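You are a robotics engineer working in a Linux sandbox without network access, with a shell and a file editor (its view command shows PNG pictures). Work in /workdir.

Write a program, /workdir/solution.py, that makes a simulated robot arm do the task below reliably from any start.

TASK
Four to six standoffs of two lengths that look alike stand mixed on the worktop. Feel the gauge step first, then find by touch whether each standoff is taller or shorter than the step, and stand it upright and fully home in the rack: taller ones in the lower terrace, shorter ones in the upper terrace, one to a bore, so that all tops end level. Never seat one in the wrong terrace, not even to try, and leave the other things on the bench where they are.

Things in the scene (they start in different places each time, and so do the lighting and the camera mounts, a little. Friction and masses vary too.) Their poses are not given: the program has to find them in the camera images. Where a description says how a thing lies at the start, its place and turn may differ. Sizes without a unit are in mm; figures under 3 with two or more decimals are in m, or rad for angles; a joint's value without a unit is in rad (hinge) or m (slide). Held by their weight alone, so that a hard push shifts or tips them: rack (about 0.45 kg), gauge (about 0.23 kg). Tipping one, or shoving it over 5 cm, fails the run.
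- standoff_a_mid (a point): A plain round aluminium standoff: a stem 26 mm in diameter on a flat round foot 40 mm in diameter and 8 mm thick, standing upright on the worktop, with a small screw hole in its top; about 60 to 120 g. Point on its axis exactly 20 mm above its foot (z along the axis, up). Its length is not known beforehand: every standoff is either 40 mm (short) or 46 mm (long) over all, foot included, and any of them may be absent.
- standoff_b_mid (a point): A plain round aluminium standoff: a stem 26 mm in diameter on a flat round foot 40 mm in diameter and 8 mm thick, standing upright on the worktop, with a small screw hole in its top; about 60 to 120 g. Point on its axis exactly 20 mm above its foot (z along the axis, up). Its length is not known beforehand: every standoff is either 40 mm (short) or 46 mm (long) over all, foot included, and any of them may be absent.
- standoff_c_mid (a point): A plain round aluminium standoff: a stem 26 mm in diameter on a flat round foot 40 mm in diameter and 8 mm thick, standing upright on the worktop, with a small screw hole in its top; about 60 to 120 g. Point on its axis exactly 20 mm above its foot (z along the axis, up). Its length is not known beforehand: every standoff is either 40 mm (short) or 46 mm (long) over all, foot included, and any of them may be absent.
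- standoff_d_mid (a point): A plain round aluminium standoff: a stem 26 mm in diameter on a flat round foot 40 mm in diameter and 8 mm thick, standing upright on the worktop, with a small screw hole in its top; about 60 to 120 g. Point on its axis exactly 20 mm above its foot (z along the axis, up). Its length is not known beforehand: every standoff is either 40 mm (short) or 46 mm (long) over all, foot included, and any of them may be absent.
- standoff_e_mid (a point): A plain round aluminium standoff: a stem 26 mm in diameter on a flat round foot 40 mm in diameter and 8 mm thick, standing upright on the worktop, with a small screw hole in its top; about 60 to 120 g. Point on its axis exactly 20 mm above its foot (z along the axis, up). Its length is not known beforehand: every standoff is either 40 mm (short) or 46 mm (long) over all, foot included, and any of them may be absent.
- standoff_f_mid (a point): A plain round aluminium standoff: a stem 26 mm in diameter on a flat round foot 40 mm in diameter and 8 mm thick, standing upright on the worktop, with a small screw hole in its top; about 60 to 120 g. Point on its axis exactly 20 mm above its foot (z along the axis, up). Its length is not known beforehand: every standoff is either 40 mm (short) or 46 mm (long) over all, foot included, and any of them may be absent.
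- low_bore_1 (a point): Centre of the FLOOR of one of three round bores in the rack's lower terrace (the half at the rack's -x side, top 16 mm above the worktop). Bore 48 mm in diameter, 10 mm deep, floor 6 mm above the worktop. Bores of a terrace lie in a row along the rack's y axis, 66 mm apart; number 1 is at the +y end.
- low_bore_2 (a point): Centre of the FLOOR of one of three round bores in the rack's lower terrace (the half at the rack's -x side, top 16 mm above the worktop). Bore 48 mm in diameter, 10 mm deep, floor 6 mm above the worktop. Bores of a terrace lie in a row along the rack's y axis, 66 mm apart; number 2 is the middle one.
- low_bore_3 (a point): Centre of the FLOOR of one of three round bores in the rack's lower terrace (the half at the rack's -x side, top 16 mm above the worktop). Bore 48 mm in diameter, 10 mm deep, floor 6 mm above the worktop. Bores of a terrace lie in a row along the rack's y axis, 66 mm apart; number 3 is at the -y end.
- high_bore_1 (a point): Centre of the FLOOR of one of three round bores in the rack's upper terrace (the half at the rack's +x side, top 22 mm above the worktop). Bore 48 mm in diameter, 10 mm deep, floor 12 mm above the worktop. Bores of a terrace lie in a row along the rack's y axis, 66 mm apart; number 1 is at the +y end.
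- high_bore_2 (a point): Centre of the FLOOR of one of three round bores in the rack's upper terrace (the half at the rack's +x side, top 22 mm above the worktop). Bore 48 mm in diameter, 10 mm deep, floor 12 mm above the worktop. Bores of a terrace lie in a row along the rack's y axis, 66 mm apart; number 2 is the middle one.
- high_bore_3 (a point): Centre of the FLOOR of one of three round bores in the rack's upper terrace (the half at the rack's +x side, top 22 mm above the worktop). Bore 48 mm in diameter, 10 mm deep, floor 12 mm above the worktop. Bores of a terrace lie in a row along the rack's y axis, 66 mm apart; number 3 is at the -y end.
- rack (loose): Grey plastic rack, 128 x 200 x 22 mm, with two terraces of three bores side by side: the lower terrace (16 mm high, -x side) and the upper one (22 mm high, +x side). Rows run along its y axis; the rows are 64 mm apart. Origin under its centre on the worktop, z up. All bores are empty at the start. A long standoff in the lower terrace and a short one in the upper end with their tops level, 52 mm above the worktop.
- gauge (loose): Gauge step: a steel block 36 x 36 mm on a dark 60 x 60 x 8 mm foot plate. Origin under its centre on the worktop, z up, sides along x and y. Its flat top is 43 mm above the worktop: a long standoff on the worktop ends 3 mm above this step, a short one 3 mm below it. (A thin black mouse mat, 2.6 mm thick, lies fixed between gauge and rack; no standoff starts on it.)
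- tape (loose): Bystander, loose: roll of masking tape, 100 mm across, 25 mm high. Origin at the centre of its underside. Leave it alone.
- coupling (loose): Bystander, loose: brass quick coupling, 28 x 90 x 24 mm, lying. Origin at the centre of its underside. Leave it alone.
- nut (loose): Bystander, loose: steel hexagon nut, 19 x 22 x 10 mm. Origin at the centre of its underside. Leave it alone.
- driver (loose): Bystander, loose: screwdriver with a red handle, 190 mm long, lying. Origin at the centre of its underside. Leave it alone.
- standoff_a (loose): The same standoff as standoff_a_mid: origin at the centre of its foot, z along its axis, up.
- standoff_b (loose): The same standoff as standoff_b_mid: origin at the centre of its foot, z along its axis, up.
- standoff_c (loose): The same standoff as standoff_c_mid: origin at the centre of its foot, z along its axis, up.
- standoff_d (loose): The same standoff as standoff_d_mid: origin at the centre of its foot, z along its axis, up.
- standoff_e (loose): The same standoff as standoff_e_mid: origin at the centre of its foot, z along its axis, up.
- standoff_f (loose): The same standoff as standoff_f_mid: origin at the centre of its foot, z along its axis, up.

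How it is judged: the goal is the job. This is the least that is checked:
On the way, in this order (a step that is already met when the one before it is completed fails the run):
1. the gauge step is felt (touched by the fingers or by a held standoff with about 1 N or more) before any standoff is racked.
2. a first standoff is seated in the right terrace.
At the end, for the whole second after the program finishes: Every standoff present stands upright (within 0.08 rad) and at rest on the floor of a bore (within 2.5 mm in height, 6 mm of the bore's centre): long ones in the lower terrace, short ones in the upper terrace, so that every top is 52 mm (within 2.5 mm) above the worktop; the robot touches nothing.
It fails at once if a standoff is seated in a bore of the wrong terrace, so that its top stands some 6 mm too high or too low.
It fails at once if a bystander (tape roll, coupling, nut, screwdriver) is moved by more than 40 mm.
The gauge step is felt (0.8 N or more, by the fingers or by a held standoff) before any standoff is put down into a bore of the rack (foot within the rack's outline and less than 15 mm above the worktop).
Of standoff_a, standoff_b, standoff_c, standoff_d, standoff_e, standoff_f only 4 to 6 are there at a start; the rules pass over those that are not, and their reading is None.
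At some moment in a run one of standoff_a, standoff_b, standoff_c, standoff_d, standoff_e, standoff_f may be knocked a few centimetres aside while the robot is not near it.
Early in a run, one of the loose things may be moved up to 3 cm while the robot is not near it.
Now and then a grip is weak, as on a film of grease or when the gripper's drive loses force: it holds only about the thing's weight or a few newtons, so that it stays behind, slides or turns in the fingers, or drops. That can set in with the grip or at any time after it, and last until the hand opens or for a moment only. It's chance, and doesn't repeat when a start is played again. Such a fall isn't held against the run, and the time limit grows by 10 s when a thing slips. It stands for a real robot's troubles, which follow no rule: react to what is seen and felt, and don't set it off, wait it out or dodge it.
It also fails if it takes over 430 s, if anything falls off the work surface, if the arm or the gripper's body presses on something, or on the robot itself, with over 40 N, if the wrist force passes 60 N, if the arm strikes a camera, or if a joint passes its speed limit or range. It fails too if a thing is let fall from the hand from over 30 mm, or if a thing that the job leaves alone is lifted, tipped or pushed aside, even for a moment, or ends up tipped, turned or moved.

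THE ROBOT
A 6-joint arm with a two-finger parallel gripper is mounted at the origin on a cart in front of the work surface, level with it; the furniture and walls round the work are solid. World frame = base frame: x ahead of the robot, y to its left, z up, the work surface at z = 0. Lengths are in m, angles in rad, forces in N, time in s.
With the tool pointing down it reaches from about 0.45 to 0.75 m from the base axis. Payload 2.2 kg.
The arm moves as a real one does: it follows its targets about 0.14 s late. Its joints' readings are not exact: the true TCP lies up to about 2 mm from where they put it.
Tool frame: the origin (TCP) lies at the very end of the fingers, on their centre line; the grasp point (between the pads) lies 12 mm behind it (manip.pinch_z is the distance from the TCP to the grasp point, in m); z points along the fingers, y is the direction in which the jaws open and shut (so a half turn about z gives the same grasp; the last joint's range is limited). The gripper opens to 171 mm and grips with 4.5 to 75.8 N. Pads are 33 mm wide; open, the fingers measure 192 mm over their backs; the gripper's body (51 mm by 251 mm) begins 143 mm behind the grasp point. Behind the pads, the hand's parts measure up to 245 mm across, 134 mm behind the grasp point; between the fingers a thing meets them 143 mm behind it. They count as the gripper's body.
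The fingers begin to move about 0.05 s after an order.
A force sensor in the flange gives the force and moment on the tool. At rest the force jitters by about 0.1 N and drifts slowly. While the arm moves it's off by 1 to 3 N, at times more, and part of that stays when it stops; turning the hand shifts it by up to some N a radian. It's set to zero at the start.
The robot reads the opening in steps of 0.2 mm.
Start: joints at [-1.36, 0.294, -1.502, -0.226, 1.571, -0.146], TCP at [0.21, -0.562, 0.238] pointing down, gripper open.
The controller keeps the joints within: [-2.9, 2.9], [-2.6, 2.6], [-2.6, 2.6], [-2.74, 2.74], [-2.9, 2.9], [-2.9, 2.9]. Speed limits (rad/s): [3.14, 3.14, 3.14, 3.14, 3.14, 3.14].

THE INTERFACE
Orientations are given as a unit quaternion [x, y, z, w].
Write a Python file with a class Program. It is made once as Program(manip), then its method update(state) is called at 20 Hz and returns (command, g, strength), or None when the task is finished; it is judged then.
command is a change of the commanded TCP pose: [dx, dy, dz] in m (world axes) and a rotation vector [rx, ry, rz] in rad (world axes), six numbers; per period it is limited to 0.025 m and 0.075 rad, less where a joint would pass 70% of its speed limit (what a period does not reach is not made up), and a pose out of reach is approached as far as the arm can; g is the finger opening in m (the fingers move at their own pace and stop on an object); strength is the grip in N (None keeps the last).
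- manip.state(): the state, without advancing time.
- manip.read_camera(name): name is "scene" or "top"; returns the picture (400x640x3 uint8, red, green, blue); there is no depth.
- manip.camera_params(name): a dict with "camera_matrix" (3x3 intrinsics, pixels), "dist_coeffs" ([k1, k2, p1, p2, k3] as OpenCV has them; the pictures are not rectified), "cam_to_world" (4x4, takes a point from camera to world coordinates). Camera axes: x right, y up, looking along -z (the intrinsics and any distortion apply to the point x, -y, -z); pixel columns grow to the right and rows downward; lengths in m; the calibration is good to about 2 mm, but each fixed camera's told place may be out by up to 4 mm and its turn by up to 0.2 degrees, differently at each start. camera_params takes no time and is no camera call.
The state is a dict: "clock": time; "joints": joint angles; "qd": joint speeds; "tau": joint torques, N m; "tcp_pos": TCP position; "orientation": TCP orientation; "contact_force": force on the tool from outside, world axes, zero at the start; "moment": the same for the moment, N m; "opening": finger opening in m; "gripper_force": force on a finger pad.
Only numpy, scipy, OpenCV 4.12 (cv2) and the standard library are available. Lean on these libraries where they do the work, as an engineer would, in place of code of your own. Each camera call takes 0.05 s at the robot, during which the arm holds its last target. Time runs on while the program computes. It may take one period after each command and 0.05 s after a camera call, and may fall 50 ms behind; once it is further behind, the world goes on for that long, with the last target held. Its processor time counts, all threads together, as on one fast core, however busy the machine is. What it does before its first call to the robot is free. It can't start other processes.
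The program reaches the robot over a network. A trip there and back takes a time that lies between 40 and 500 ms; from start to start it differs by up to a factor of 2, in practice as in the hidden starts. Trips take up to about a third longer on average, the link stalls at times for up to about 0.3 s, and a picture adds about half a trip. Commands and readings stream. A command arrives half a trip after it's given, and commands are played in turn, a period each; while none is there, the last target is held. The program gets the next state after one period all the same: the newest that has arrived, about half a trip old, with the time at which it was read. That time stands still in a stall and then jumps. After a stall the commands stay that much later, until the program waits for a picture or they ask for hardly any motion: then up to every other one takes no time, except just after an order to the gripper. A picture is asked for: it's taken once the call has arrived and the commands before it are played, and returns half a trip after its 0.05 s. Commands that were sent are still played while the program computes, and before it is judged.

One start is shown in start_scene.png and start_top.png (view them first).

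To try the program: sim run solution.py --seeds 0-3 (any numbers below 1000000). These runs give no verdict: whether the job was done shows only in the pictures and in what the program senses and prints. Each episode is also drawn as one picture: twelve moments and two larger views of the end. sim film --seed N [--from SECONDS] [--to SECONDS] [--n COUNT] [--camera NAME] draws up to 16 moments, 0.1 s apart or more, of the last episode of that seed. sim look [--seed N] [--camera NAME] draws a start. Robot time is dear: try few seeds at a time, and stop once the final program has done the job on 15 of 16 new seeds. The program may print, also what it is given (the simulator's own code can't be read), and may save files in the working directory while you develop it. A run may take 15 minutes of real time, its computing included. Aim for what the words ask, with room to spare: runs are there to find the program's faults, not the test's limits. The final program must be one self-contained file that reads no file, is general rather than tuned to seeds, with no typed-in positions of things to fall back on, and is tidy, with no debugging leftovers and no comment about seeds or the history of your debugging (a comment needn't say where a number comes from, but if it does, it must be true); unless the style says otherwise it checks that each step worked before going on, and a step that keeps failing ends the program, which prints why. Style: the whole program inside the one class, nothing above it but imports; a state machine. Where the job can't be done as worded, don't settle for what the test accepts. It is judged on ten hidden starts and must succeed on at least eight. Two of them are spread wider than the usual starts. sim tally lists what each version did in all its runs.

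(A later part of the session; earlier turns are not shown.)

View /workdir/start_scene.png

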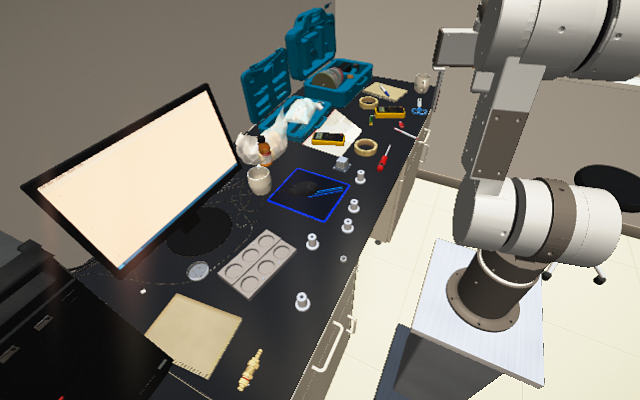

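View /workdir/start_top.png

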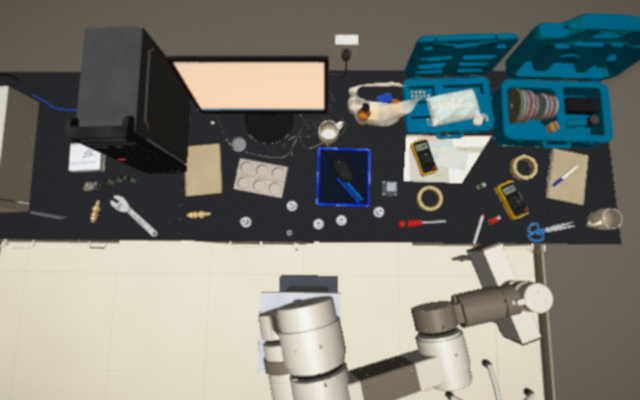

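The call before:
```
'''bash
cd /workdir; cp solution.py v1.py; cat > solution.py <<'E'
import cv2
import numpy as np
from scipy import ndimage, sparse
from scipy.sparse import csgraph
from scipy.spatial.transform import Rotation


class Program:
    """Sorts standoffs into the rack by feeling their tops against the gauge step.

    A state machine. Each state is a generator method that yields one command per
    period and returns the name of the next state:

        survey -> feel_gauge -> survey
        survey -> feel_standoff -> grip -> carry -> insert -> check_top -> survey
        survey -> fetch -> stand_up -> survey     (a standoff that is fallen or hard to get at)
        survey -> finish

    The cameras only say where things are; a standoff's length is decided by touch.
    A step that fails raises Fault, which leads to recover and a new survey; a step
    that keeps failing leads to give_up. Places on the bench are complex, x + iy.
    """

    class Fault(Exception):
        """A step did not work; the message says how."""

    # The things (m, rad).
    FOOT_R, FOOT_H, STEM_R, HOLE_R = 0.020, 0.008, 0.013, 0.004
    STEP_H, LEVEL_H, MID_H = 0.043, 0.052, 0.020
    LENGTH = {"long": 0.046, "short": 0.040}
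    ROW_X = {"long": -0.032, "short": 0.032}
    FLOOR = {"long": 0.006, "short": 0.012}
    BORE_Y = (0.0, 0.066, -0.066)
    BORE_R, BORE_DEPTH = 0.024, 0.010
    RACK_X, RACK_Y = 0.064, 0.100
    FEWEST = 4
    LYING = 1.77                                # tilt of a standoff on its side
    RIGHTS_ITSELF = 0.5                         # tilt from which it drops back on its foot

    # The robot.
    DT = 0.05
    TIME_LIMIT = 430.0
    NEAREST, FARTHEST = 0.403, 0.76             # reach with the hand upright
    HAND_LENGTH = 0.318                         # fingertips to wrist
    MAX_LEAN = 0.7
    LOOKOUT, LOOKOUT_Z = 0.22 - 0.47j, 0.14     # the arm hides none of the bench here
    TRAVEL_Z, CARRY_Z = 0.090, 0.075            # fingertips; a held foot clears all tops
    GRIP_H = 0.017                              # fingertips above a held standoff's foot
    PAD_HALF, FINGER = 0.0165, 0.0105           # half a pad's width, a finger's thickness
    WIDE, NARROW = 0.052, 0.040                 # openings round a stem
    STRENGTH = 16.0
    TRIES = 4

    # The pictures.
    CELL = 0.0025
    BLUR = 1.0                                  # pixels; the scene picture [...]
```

```text
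seed 0 2.01 s 6 [0.461-0.32j 0.335+0.j  ] (0.0086+0.001j) [False, False, False, False, False, False]
     ract:0.068 racs:0.072 racs:0.159 ract:0.068 uprt:0.088 uprt:0.091 uprt:0.101 uprt:0.094 uprt:0.080 uprt:0.279 gaut:0.120 gaut:0.105 uprt:0.087 uprt:0.677 gaut:0.420 gaut:0.423 uprt:0.761 gaut:0.625 gaut:0.660 uprt:0.638 gaut:0.620 gaut:0.605 uprt:0.541 gaut:0.675 gaut:0.655 uprt:0.510 gaut:0.439 gaut:0.442
seed 1 1.98 s 4 [0.518-0.36j 0.005+0.j  ] (-0.0027+0.002j) [False, False, False, False]
     ract:0.071 racs:0.056 racs:0.203 ract:0.071 uprt:0.072 uprt:0.073 uprt:0.083 uprt:0.242 gaut:0.114 gaut:0.114 uprt:0.112 uprt:0.680 gaut:0.430 gaut:0.416 uprt:0.810 gaut:0.664 gaut:0.657 uprt:0.577 gaut:0.648 gaut:0.614 uprt:0.423 gaut:0.747 gaut:0.804 uprt:0.551 gaut:0.542 gaut:0.511
seed 2 1.90 s 5 [0.567-0.34j 0.179+0.j  ] (-0.001-0.0023j) [False, False, False, False, False]
     ract:0.087 racs:0.069 racs:0.193 ract:0.087 uprt:0.083 uprt:0.075 uprt:0.077 uprt:0.080 uprt:0.323 gaut:0.113 gaut:0.112 uprt:0.070 uprt:0.623 gaut:0.381 gaut:0.376 uprt:0.767 gaut:0.628 gaut:0.622 uprt:0.651 gaut:0.652 gaut:0.565 uprt:0.520 gaut:0.824 gaut:0.785
seed 3 2.34 s 6 [0.526-0.356j 0.284+0.j   ] (0.0081-0.0052j) [False, False, False, False, False, False]
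     ract:0.110 racs:0.105 racs:0.175 ract:0.110 uprt:0.081 uprt:0.083 uprt:0.098 uprt:0.070 uprt:0.101 uprt:0.276 gaut:0.089 gaut:0.088 uprt:0.114 uprt:0.681 gaut:0.515 gaut:0.428 uprt:0.797 gaut:0.605 gaut:0.647 uprt:0.619 gaut:0.611 gaut:0.555 uprt:0.525 gaut:0.141 gaut:0.211 uprt:0.515 gaut:0.464 gaut:0.790
seed 4 2.45 s 7 [0.56 -0.364j 0.152+0.j   ] (-0.0002+0.0037j) [False, False, False, False, False, False, True]
     ract:0.071 racs:0.059 racs:0.201 ract:0.071 uprt:0.079 uprt:0.091 uprt:0.092 uprt:0.080 uprt:0.092 uprt:0.282 gaut:0.097 gaut:0.096 uprt:0.101 uprt:0.672 gaut:0.433 gaut:0.417 uprt:0.627 gaut:0.631 gaut:0.557 uprt:0.799 gaut:0.693 gaut:0.700 uprt:0.416 gaut:0.739 gaut:0.743 uprt:0.291 gaut:0.357 gaut:0.578 uprt:0.126
seed 5 2.12 s 6 [0.285-0.577j 0.045+0.j   ] (-0+0.0008j) [False, False, False, False, False, False]
     ract:0.082 racs:0.078 racs:0.238 ract:0.082 uprt:0.078 uprt:0.081 uprt:0.089 uprt:0.080 uprt:0.101 uprt:0.093 uprt:0.263 gaut:0.105 gaut:0.105 uprt:0.668 gaut:0.484 gaut:0.464 uprt:0.641 gaut:0.621 gaut:0.636 uprt:0.730 gaut:0.597 gaut:0.627 uprt:0.487 gaut:0.051 gaut:0.193 uprt:0.352 gaut:0.754 gaut:0.765 uprt:0.532 gaut:0.524 gaut:0.410
seed 6 2.38 s 4 [ 0.565-0.369j -0.102+0.j   ] (-0.0049-0.0013j) [False, False, False, False]
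     ract:0.082 racs:0.073 racs:0.168 ract:0.083 uprt:0.069 uprt:0.068 uprt:0.076 uprt:0.258 gaut:0.106 gaut:0.107 uprt:0.073 uprt:0.642 gaut:0.501 gaut:0.462 uprt:0.764 gaut:0.599 gaut:0.611 uprt:0.746 gaut:0.651 gaut:0.596 uprt:0.533 gaut:0.171 gaut:0.120 uprt:0.378 gaut:0.559 gaut:0.717
seed 7 1.98 s 5 [0.534-0.391j 0.259+0.j   ] (0.0016-0.0008j) [False, False, False, False, False]
     ract:0.071 racs:0.053 racs:0.211 ract:0.072 uprt:0.094 uprt:0.082 uprt:0.065 uprt:0.089 uprt:0.100 uprt:0.284 gaut:0.123 gaut:0.122 uprt:0.743 gaut:0.513 gaut:0.497 uprt:0.803 gaut:0.682 gaut:0.554 uprt:0.574 gaut:0.529 gaut:0.587 uprt:0.379 gaut:0.760 gaut:0.740 uprt:0.168 gaut:0.350 gaut:0.644
seed 8 2.16 s 5 [0.559-0.337j 0.287+0.j   ] (-0.0011+0.0022j) [False, False, False, False, False]
     ract:0.081 racs:0.073 racs:0.226 ract:0.080 uprt:0.122 uprt:0.101 uprt:0.087 uprt:0.109 uprt:0.270 gaut:0.113 gaut:0.110 uprt:0.095 uprt:0.604 gaut:0.442 gaut:0.421 uprt:0.698 gaut:0.646 gaut:0.611 uprt:0.625 gaut:0.590 gaut:0.548 uprt:0.683 gaut:0.133 gaut:0.219 uprt:0.563 gaut:0.433 gaut:0.455
seed 9 1.89 s 4 [ 0.291-0.571j -0.057+0.j   ] (0.008-0.0017j) [False, False, False, False]
     ract:0.086 racs:0.062 racs:0.180 ract:0.087 uprt:0.092 uprt:0.094 uprt:0.085 uprt:0.091 uprt:0.245 gaut:0.146 gaut:0.114 uprt:0.654 gaut:0.453 gaut:0.403 uprt:0.668 gaut:0.601 gaut:0.522 uprt:0.743 gaut:0.669 gaut:0.672 uprt:0.726 gaut:0.088 gaut:0.360
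seed 10 1.93 s 5 [0.536-0.36j 0.225+0.j  ] (0.0013+0.0001j) [False, False, False, False, False]
     ract:0.079 racs:0.062 racs:0.196 ract:0.079 uprt:0.071 uprt:0.081 uprt:0.075 uprt:0.083 uprt:0.089 uprt:0.290 gaut:0.120 gaut:0.120 uprt:0.627 gaut:0.436 gaut:0.407 uprt:0.756 gaut:0.642 gaut:0.623 uprt:0.572 gaut:0.638 gaut:0.620 uprt:0.612 gaut:0.213 gaut:0.847 uprt:0.317 gaut:0.365 gaut:0.331 uprt:0.577 gaut:0.731 gaut:0.716
seed 11 2.01 s 6 [0.519-0.382j 0.335+0.j   ] (-0.0021-0.0032j) [False, False, False, False, False, False]
     ract:0.076 racs:0.139 racs:0.187 ract:0.076 uprt:0.096 uprt:0.085 uprt:0.089 uprt:0.099 uprt:0.098 uprt:0.315 gaut:0.130 gaut:0.120 uprt:0.117 uprt:0.670 gaut:0.422 gaut:0.398 uprt:0.819 gaut:0.673 gaut:0.635 uprt:0.649 gaut:0.630 gaut:0.655 uprt:0.422 gaut:0.225 gaut:0.165
data/r_1799222993569.pkl
   6 0 0 (525.1+137.9j) 0.0142 [0, 0, 0, 0, 0, 0] ract:0.071 racs:0.073 racs:0.157 ract:0.070 uprt:0.087 uprt:0.089 uprt:0.095 uprt:0.089 uprt:0.083 uprt:0.282 gaut:0.114 gaut:0.110 uprt:0.083 uprt:0.685 gaut:0.471 gaut:0.430 uprt:0.796 gaut:0.661 gaut:0.627 uprt:0.660 gaut:0.649 gaut:0.568 uprt:0.498 gaut:0.475 gaut:0.444
   6 0 0 (525.2+137.9j) 0.0149 [0, 0, 0, 0, 0, 0] ract:0.071 uprt:0.085 uprt:0.087 uprt:0.094 uprt:0.091 uprt:0.293 uprt:0.084 uprt:0.089 uprt:0.663 uprt:0.768 uprt:0.617 uprt:0.528
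   6 0 0 (525.2+137.9j) 0.0145 [0, 0, 0, 0, 0, 0] ract:0.068 uprt:0.084 uprt:0.088 uprt:0.099 uprt:0.094 uprt:0.295 uprt:0.088 uprt:0.085 uprt:0.660 uprt:0.789 uprt:0.645 uprt:0.506
   5 1 1 (525.2+137.9j) 0.0147 [0, 1, 1, 0, 0] ract:0.075 uprt:0.089 uprt:0.090 uprt:0.090 uprt:0.295 uprt:0.083 uprt:0.083 uprt:0.666 uprt:0.776 uprt:0.641 uprt:0.519
   4 2 2 (525.3+138j) 0.0151 [0, 0, 0, 0] ract:0.094 uprt:0.091 uprt:0.087 uprt:0.294 uprt:0.080 uprt:0.082 uprt:0.677 uprt:0.760 uprt:0.645 uprt:0.514
   3 3 3 (525.4+138.1j) 0.0153 [0, 0, 0] ract:0.124 uprt:0.087 uprt:0.088 uprt:0.266 uprt:0.091 uprt:0.648 uprt:0.764 uprt:0.662 uprt:0.532
   2 4 4 (525.4+138.2j) 0.0151 [0, 0] ract:0.172 uprt:0.087 uprt:0.265 uprt:0.087 uprt:0.717 uprt:0.768 uprt:0.627 uprt:0.528
   1 5 5 (525.5+138.3j) 0.015 [0] ract:0.145 uprt:0.273 uprt:0.086 uprt:0.663 uprt:0.773 uprt:0.604 uprt:0.505
   0 6 6 (525.5+138.4j) 0.0138 [] ract:0.129 uprt:0.275 uprt:0.665 uprt:0.774 uprt:0.638 uprt:0.489
data/r_1799223171939.pkl
   4 0 0 (565.3+71.2j) 0.165 [0, 0, 0, 0] ract:0.075 racs:0.056 racs:0.202 ract:0.074 uprt:0.077 uprt:0.071 uprt:0.085 uprt:0.256 gaut:0.111 gaut:0.111 uprt:0.106 uprt:0.638 gaut:0.428 gaut:0.434 uprt:0.785 gaut:0.635 gaut:0.615 uprt:0.560 gaut:0.633 gaut:0.528 uprt:0.256 gaut:0.351 gaut:0.344
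   4 0 0 (565.3+71.2j) 0.1651 [0, 0, 0, 0] ract:0.074 uprt:0.076 uprt:0.064 uprt:0.073 uprt:0.286 uprt:0.105 uprt:0.684 uprt:0.765 uprt:0.530 uprt:0.247
   4 0 0 (565.3+71.3j) 0.1649 [0, 0, 0, 0] ract:0.075 uprt:0.073 uprt:0.078 uprt:0.074 uprt:0.297 uprt:0.094 uprt:0.667 uprt:0.772 uprt:0.568 uprt:0.256
   3 1 1 (565.3+71.2j) 0.1646 [1, 0, 0] ract:0.085 uprt:0.086 uprt:0.075 uprt:0.081 uprt:0.274 uprt:0.651 uprt:0.776 uprt:0.574 uprt:0.256
   3 1 1 (565.4+71.2j) 0.1648 [1, 0, 0] ract:0.081 uprt:0.089 uprt:0.075 uprt:0.079 uprt:0.289 uprt:0.596 uprt:0.815 uprt:0.524 uprt:0.239
   3 1 1 (565.4+71.2j) 0.1648 [1, 0, 0] ract:0.082 uprt:0.096 uprt:0.076 uprt:0.082 uprt:0.293 uprt:0.676 uprt:0.759 uprt:0.584 uprt:0.254
   3 1 1 (565.3+71.2j) 0.1644 [0, 1, 0] ract:0.085 uprt:0.072 uprt:0.082 uprt:0.079 uprt:0.282 uprt:0.642 uprt:0.766 uprt:0.599 uprt:0.251
data/r_1799223171961.pkl
   5 0 0 (605.5+181.6j) -0.1735 [0, 0, 0, 0, 0] ract:0.086 racs:0.069 racs:0.193 ract:0.086 uprt:0.088 uprt:0.084 uprt:0.075 uprt:0.082 uprt:0.330 gaut:0.123 gaut:0.122 uprt:0.067 uprt:0.617 gaut:0.404 gaut:0.370 uprt:0.786 gaut:0.626 gaut:0.612 uprt:0.657 gaut:0.573 gaut:0.648
   5 0 0 (605.5+181.6j) -0.1731 [0, 0, 0, 0, 0] ract:0.086 uprt:0.086 uprt:0.077 uprt:0.074 uprt:0.086 uprt:0.260 uprt:0.066 uprt:0.620 uprt:0.745 uprt:0.608
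   5 0 0 (605.6+181.6j) -0.173 [0, 0, 0, 0, 0] ract:0.084 uprt:0.087 uprt:0.081 uprt:0.079 uprt:0.082 uprt:0.238 uprt:0.061 uprt:0.610 uprt:0.749 uprt:0.636
   4 1 1 (605.6+181.6j) -0.1732 [0, 0, 0, 0] ract:0.093 uprt:0.087 uprt:0.079 uprt:0.077 uprt:0.247 uprt:0.075 uprt:0.668 uprt:0.782 uprt:0.630
   3 2 2 (605.7+181.7j) -0.1731 [0, 0, 0] ract:0.102 uprt:0.080 uprt:0.084 uprt:0.243 uprt:0.075 uprt:0.626 uprt:0.765 uprt:0.644
   2 3 3 (605.7+181.7j) -0.173 [0, 0] ract:0.118 uprt:0.080 uprt:0.087 uprt:0.249 uprt:0.655 uprt:0.733 uprt:0.656
   1 4 4 (605.7+181.8j) -0.1737 [0] ract:0.113 uprt:0.081 uprt:0.252 uprt:0.666 uprt:0.738 uprt:0.633
   0 5 5 (605.8+181.9j) -0.1732 [] ract:0.142 uprt:0.252 uprt:0.610 uprt:0.729 uprt:0.633
data/r_1799223171977.pkl
   6 0 0 (605.8+105.6j) -0.008 [0, 0, 0, 0, 0, 0] ract:0.070 racs:0.059 racs:0.201 ract:0.070 uprt:0.078 uprt:0.087 uprt:0.089 uprt:0.081 uprt:0.102 uprt:0.261 gaut:0.093 gaut:0.090 uprt:0.103 uprt:0.679 gaut:0.436 gaut:0.399 uprt:0.650 gaut:0.606 gaut:0.659 uprt:0.795 gaut:0.624 gaut:0.681 uprt:0.283 gaut:0.399 gaut:0.615
   6 0 0 (605.9+105.6j) -0.0083 [0, 0, 0, 0, 0, 0] ract:0.071 uprt:0.080 uprt:0.088 uprt:0.090 uprt:0.086 uprt:0.093 uprt:0.296 uprt:0.094 uprt:0.680 uprt:0.637 uprt:0.825 uprt:0.295
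   6 0 0 (605.9+105.6j) -0.0082 [0, 0, 0, 0, 0, 0] ract:0.071 uprt:0.079 uprt:0.089 uprt:0.088 uprt:0.092 uprt:0.086 uprt:0.307 uprt:0.095 uprt:0.682 uprt:0.654 uprt:0.780 uprt:0.285
   5 1 1 (605.9+105.6j) -0.0082 [0, 0, 0, 0, 0] ract:0.078 uprt:0.078 uprt:0.091 uprt:0.090 uprt:0.085 uprt:0.322 uprt:0.101 uprt:0.737 uprt:0.646 uprt:0.781 uprt:0.308
   4 2 2 (606+105.6j) -0.0078 [0, 0, 0, 0] ract:0.090 uprt:0.080 uprt:0.086 uprt:0.090 uprt:0.083 uprt:0.321 uprt:0.745 uprt:0.611 uprt:0.784 uprt:0.268
   3 3 3 (606.2+105.6j) -0.0085 [0, 0, 0] ract:0.109 uprt:0.080 uprt:0.085 uprt:0.089 uprt:0.312 uprt:0.737 uprt:0.632 uprt:0.801 uprt:0.292
   2 4 4 (606.2+105.7j) -0.0083 [0, 0] ract:0.143 uprt:0.091 uprt:0.086 uprt:0.315 uprt:0.659 uprt:0.712 uprt:0.791 uprt:0.301
   1 5 5 (606.3+105.8j) -0.0096 [0] ract:0.134 uprt:0.083 uprt:0.310 uprt:0.695 uprt:0.723 uprt:0.786 uprt:0.282
   0 6 6 (606.3+105.8j) -0.0091 [] ract:0.118 uprt:0.314 uprt:0.680 uprt:0.666 uprt:0.796 uprt:0.266
data/r_1799223171994.pkl
   6 0 0 (591.4+156j) 0.0859 [0, 0, 0, 0, 0, 0] ract:0.111 racs:0.104 racs:0.176 ract:0.111 uprt:0.078 uprt:0.084 uprt:0.097 uprt:0.070 uprt:0.092 uprt:0.286 gaut:0.091 gaut:0.090 uprt:0.117 uprt:0.681 gaut:0.486 gaut:0.451 uprt:0.756 gaut:0.642 gaut:0.633 uprt:0.747 gaut:0.631 gaut:0.608
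   6 0 0 (591.4+156.1j) 0.0858 [0, 0, 0, 0, 0, 0] ract:0.112 uprt:0.082 uprt:0.078 uprt:0.090 uprt:0.068 uprt:0.265 uprt:0.095 uprt:0.116 uprt:0.683 uprt:0.800 uprt:0.640
   6 0 0 (591.4+156.1j) 0.0859 [0, 0, 0, 0, 0, 0] ract:0.111 uprt:0.079 uprt:0.087 uprt:0.082 uprt:0.069 uprt:0.270 uprt:0.092 uprt:0.113 uprt:0.661 uprt:0.797 uprt:0.653
   5 1 1 (592+156.1j) 0.0859 [0, 0, 0, 1, 1] ract:0.118 uprt:0.076 uprt:0.088 uprt:0.067 uprt:0.264 uprt:0.111 uprt:0.148 uprt:0.673 uprt:0.809 uprt:0.652
   4 2 2 (592+156.2j) 0.0864 [0, 0, 1, 1] ract:0.130 uprt:0.081 uprt:0.073 uprt:0.265 uprt:0.117 uprt:0.153 uprt:0.652 uprt:0.749 uprt:0.642
   3 3 3 (592.3+156.3j) 0.0912 [0, 1, 1] ract:0.141 uprt:0.071 uprt:0.274 uprt:0.109 uprt:0.152 uprt:0.683 uprt:0.760 uprt:0.749
   2 4 4 (592.6+156.3j) 0.0944 [1, 1] ract:0.173 uprt:0.271 uprt:0.113 uprt:0.155 uprt:0.614 uprt:0.806 uprt:0.524
   2 4 4 (592.6+156.3j) 0.0944 [1, 1] ract:0.175 uprt:0.271 uprt:0.115 uprt:0.153 uprt:0.673 uprt:0.786 uprt:0.530
   2 4 4 (592.6+156.3j) 0.0943 [1, 1] ract:0.176 uprt:0.270 uprt:0.113 uprt:0.148 uprt:0.687 uprt:0.733 uprt:0.746
   2 4 4 (592.6+156.3j) 0.0944 [1, 1] ract:0.176 uprt:0.278 uprt:0.113 uprt:0.145 uprt:0.659 uprt:0.776 uprt:0.759
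```

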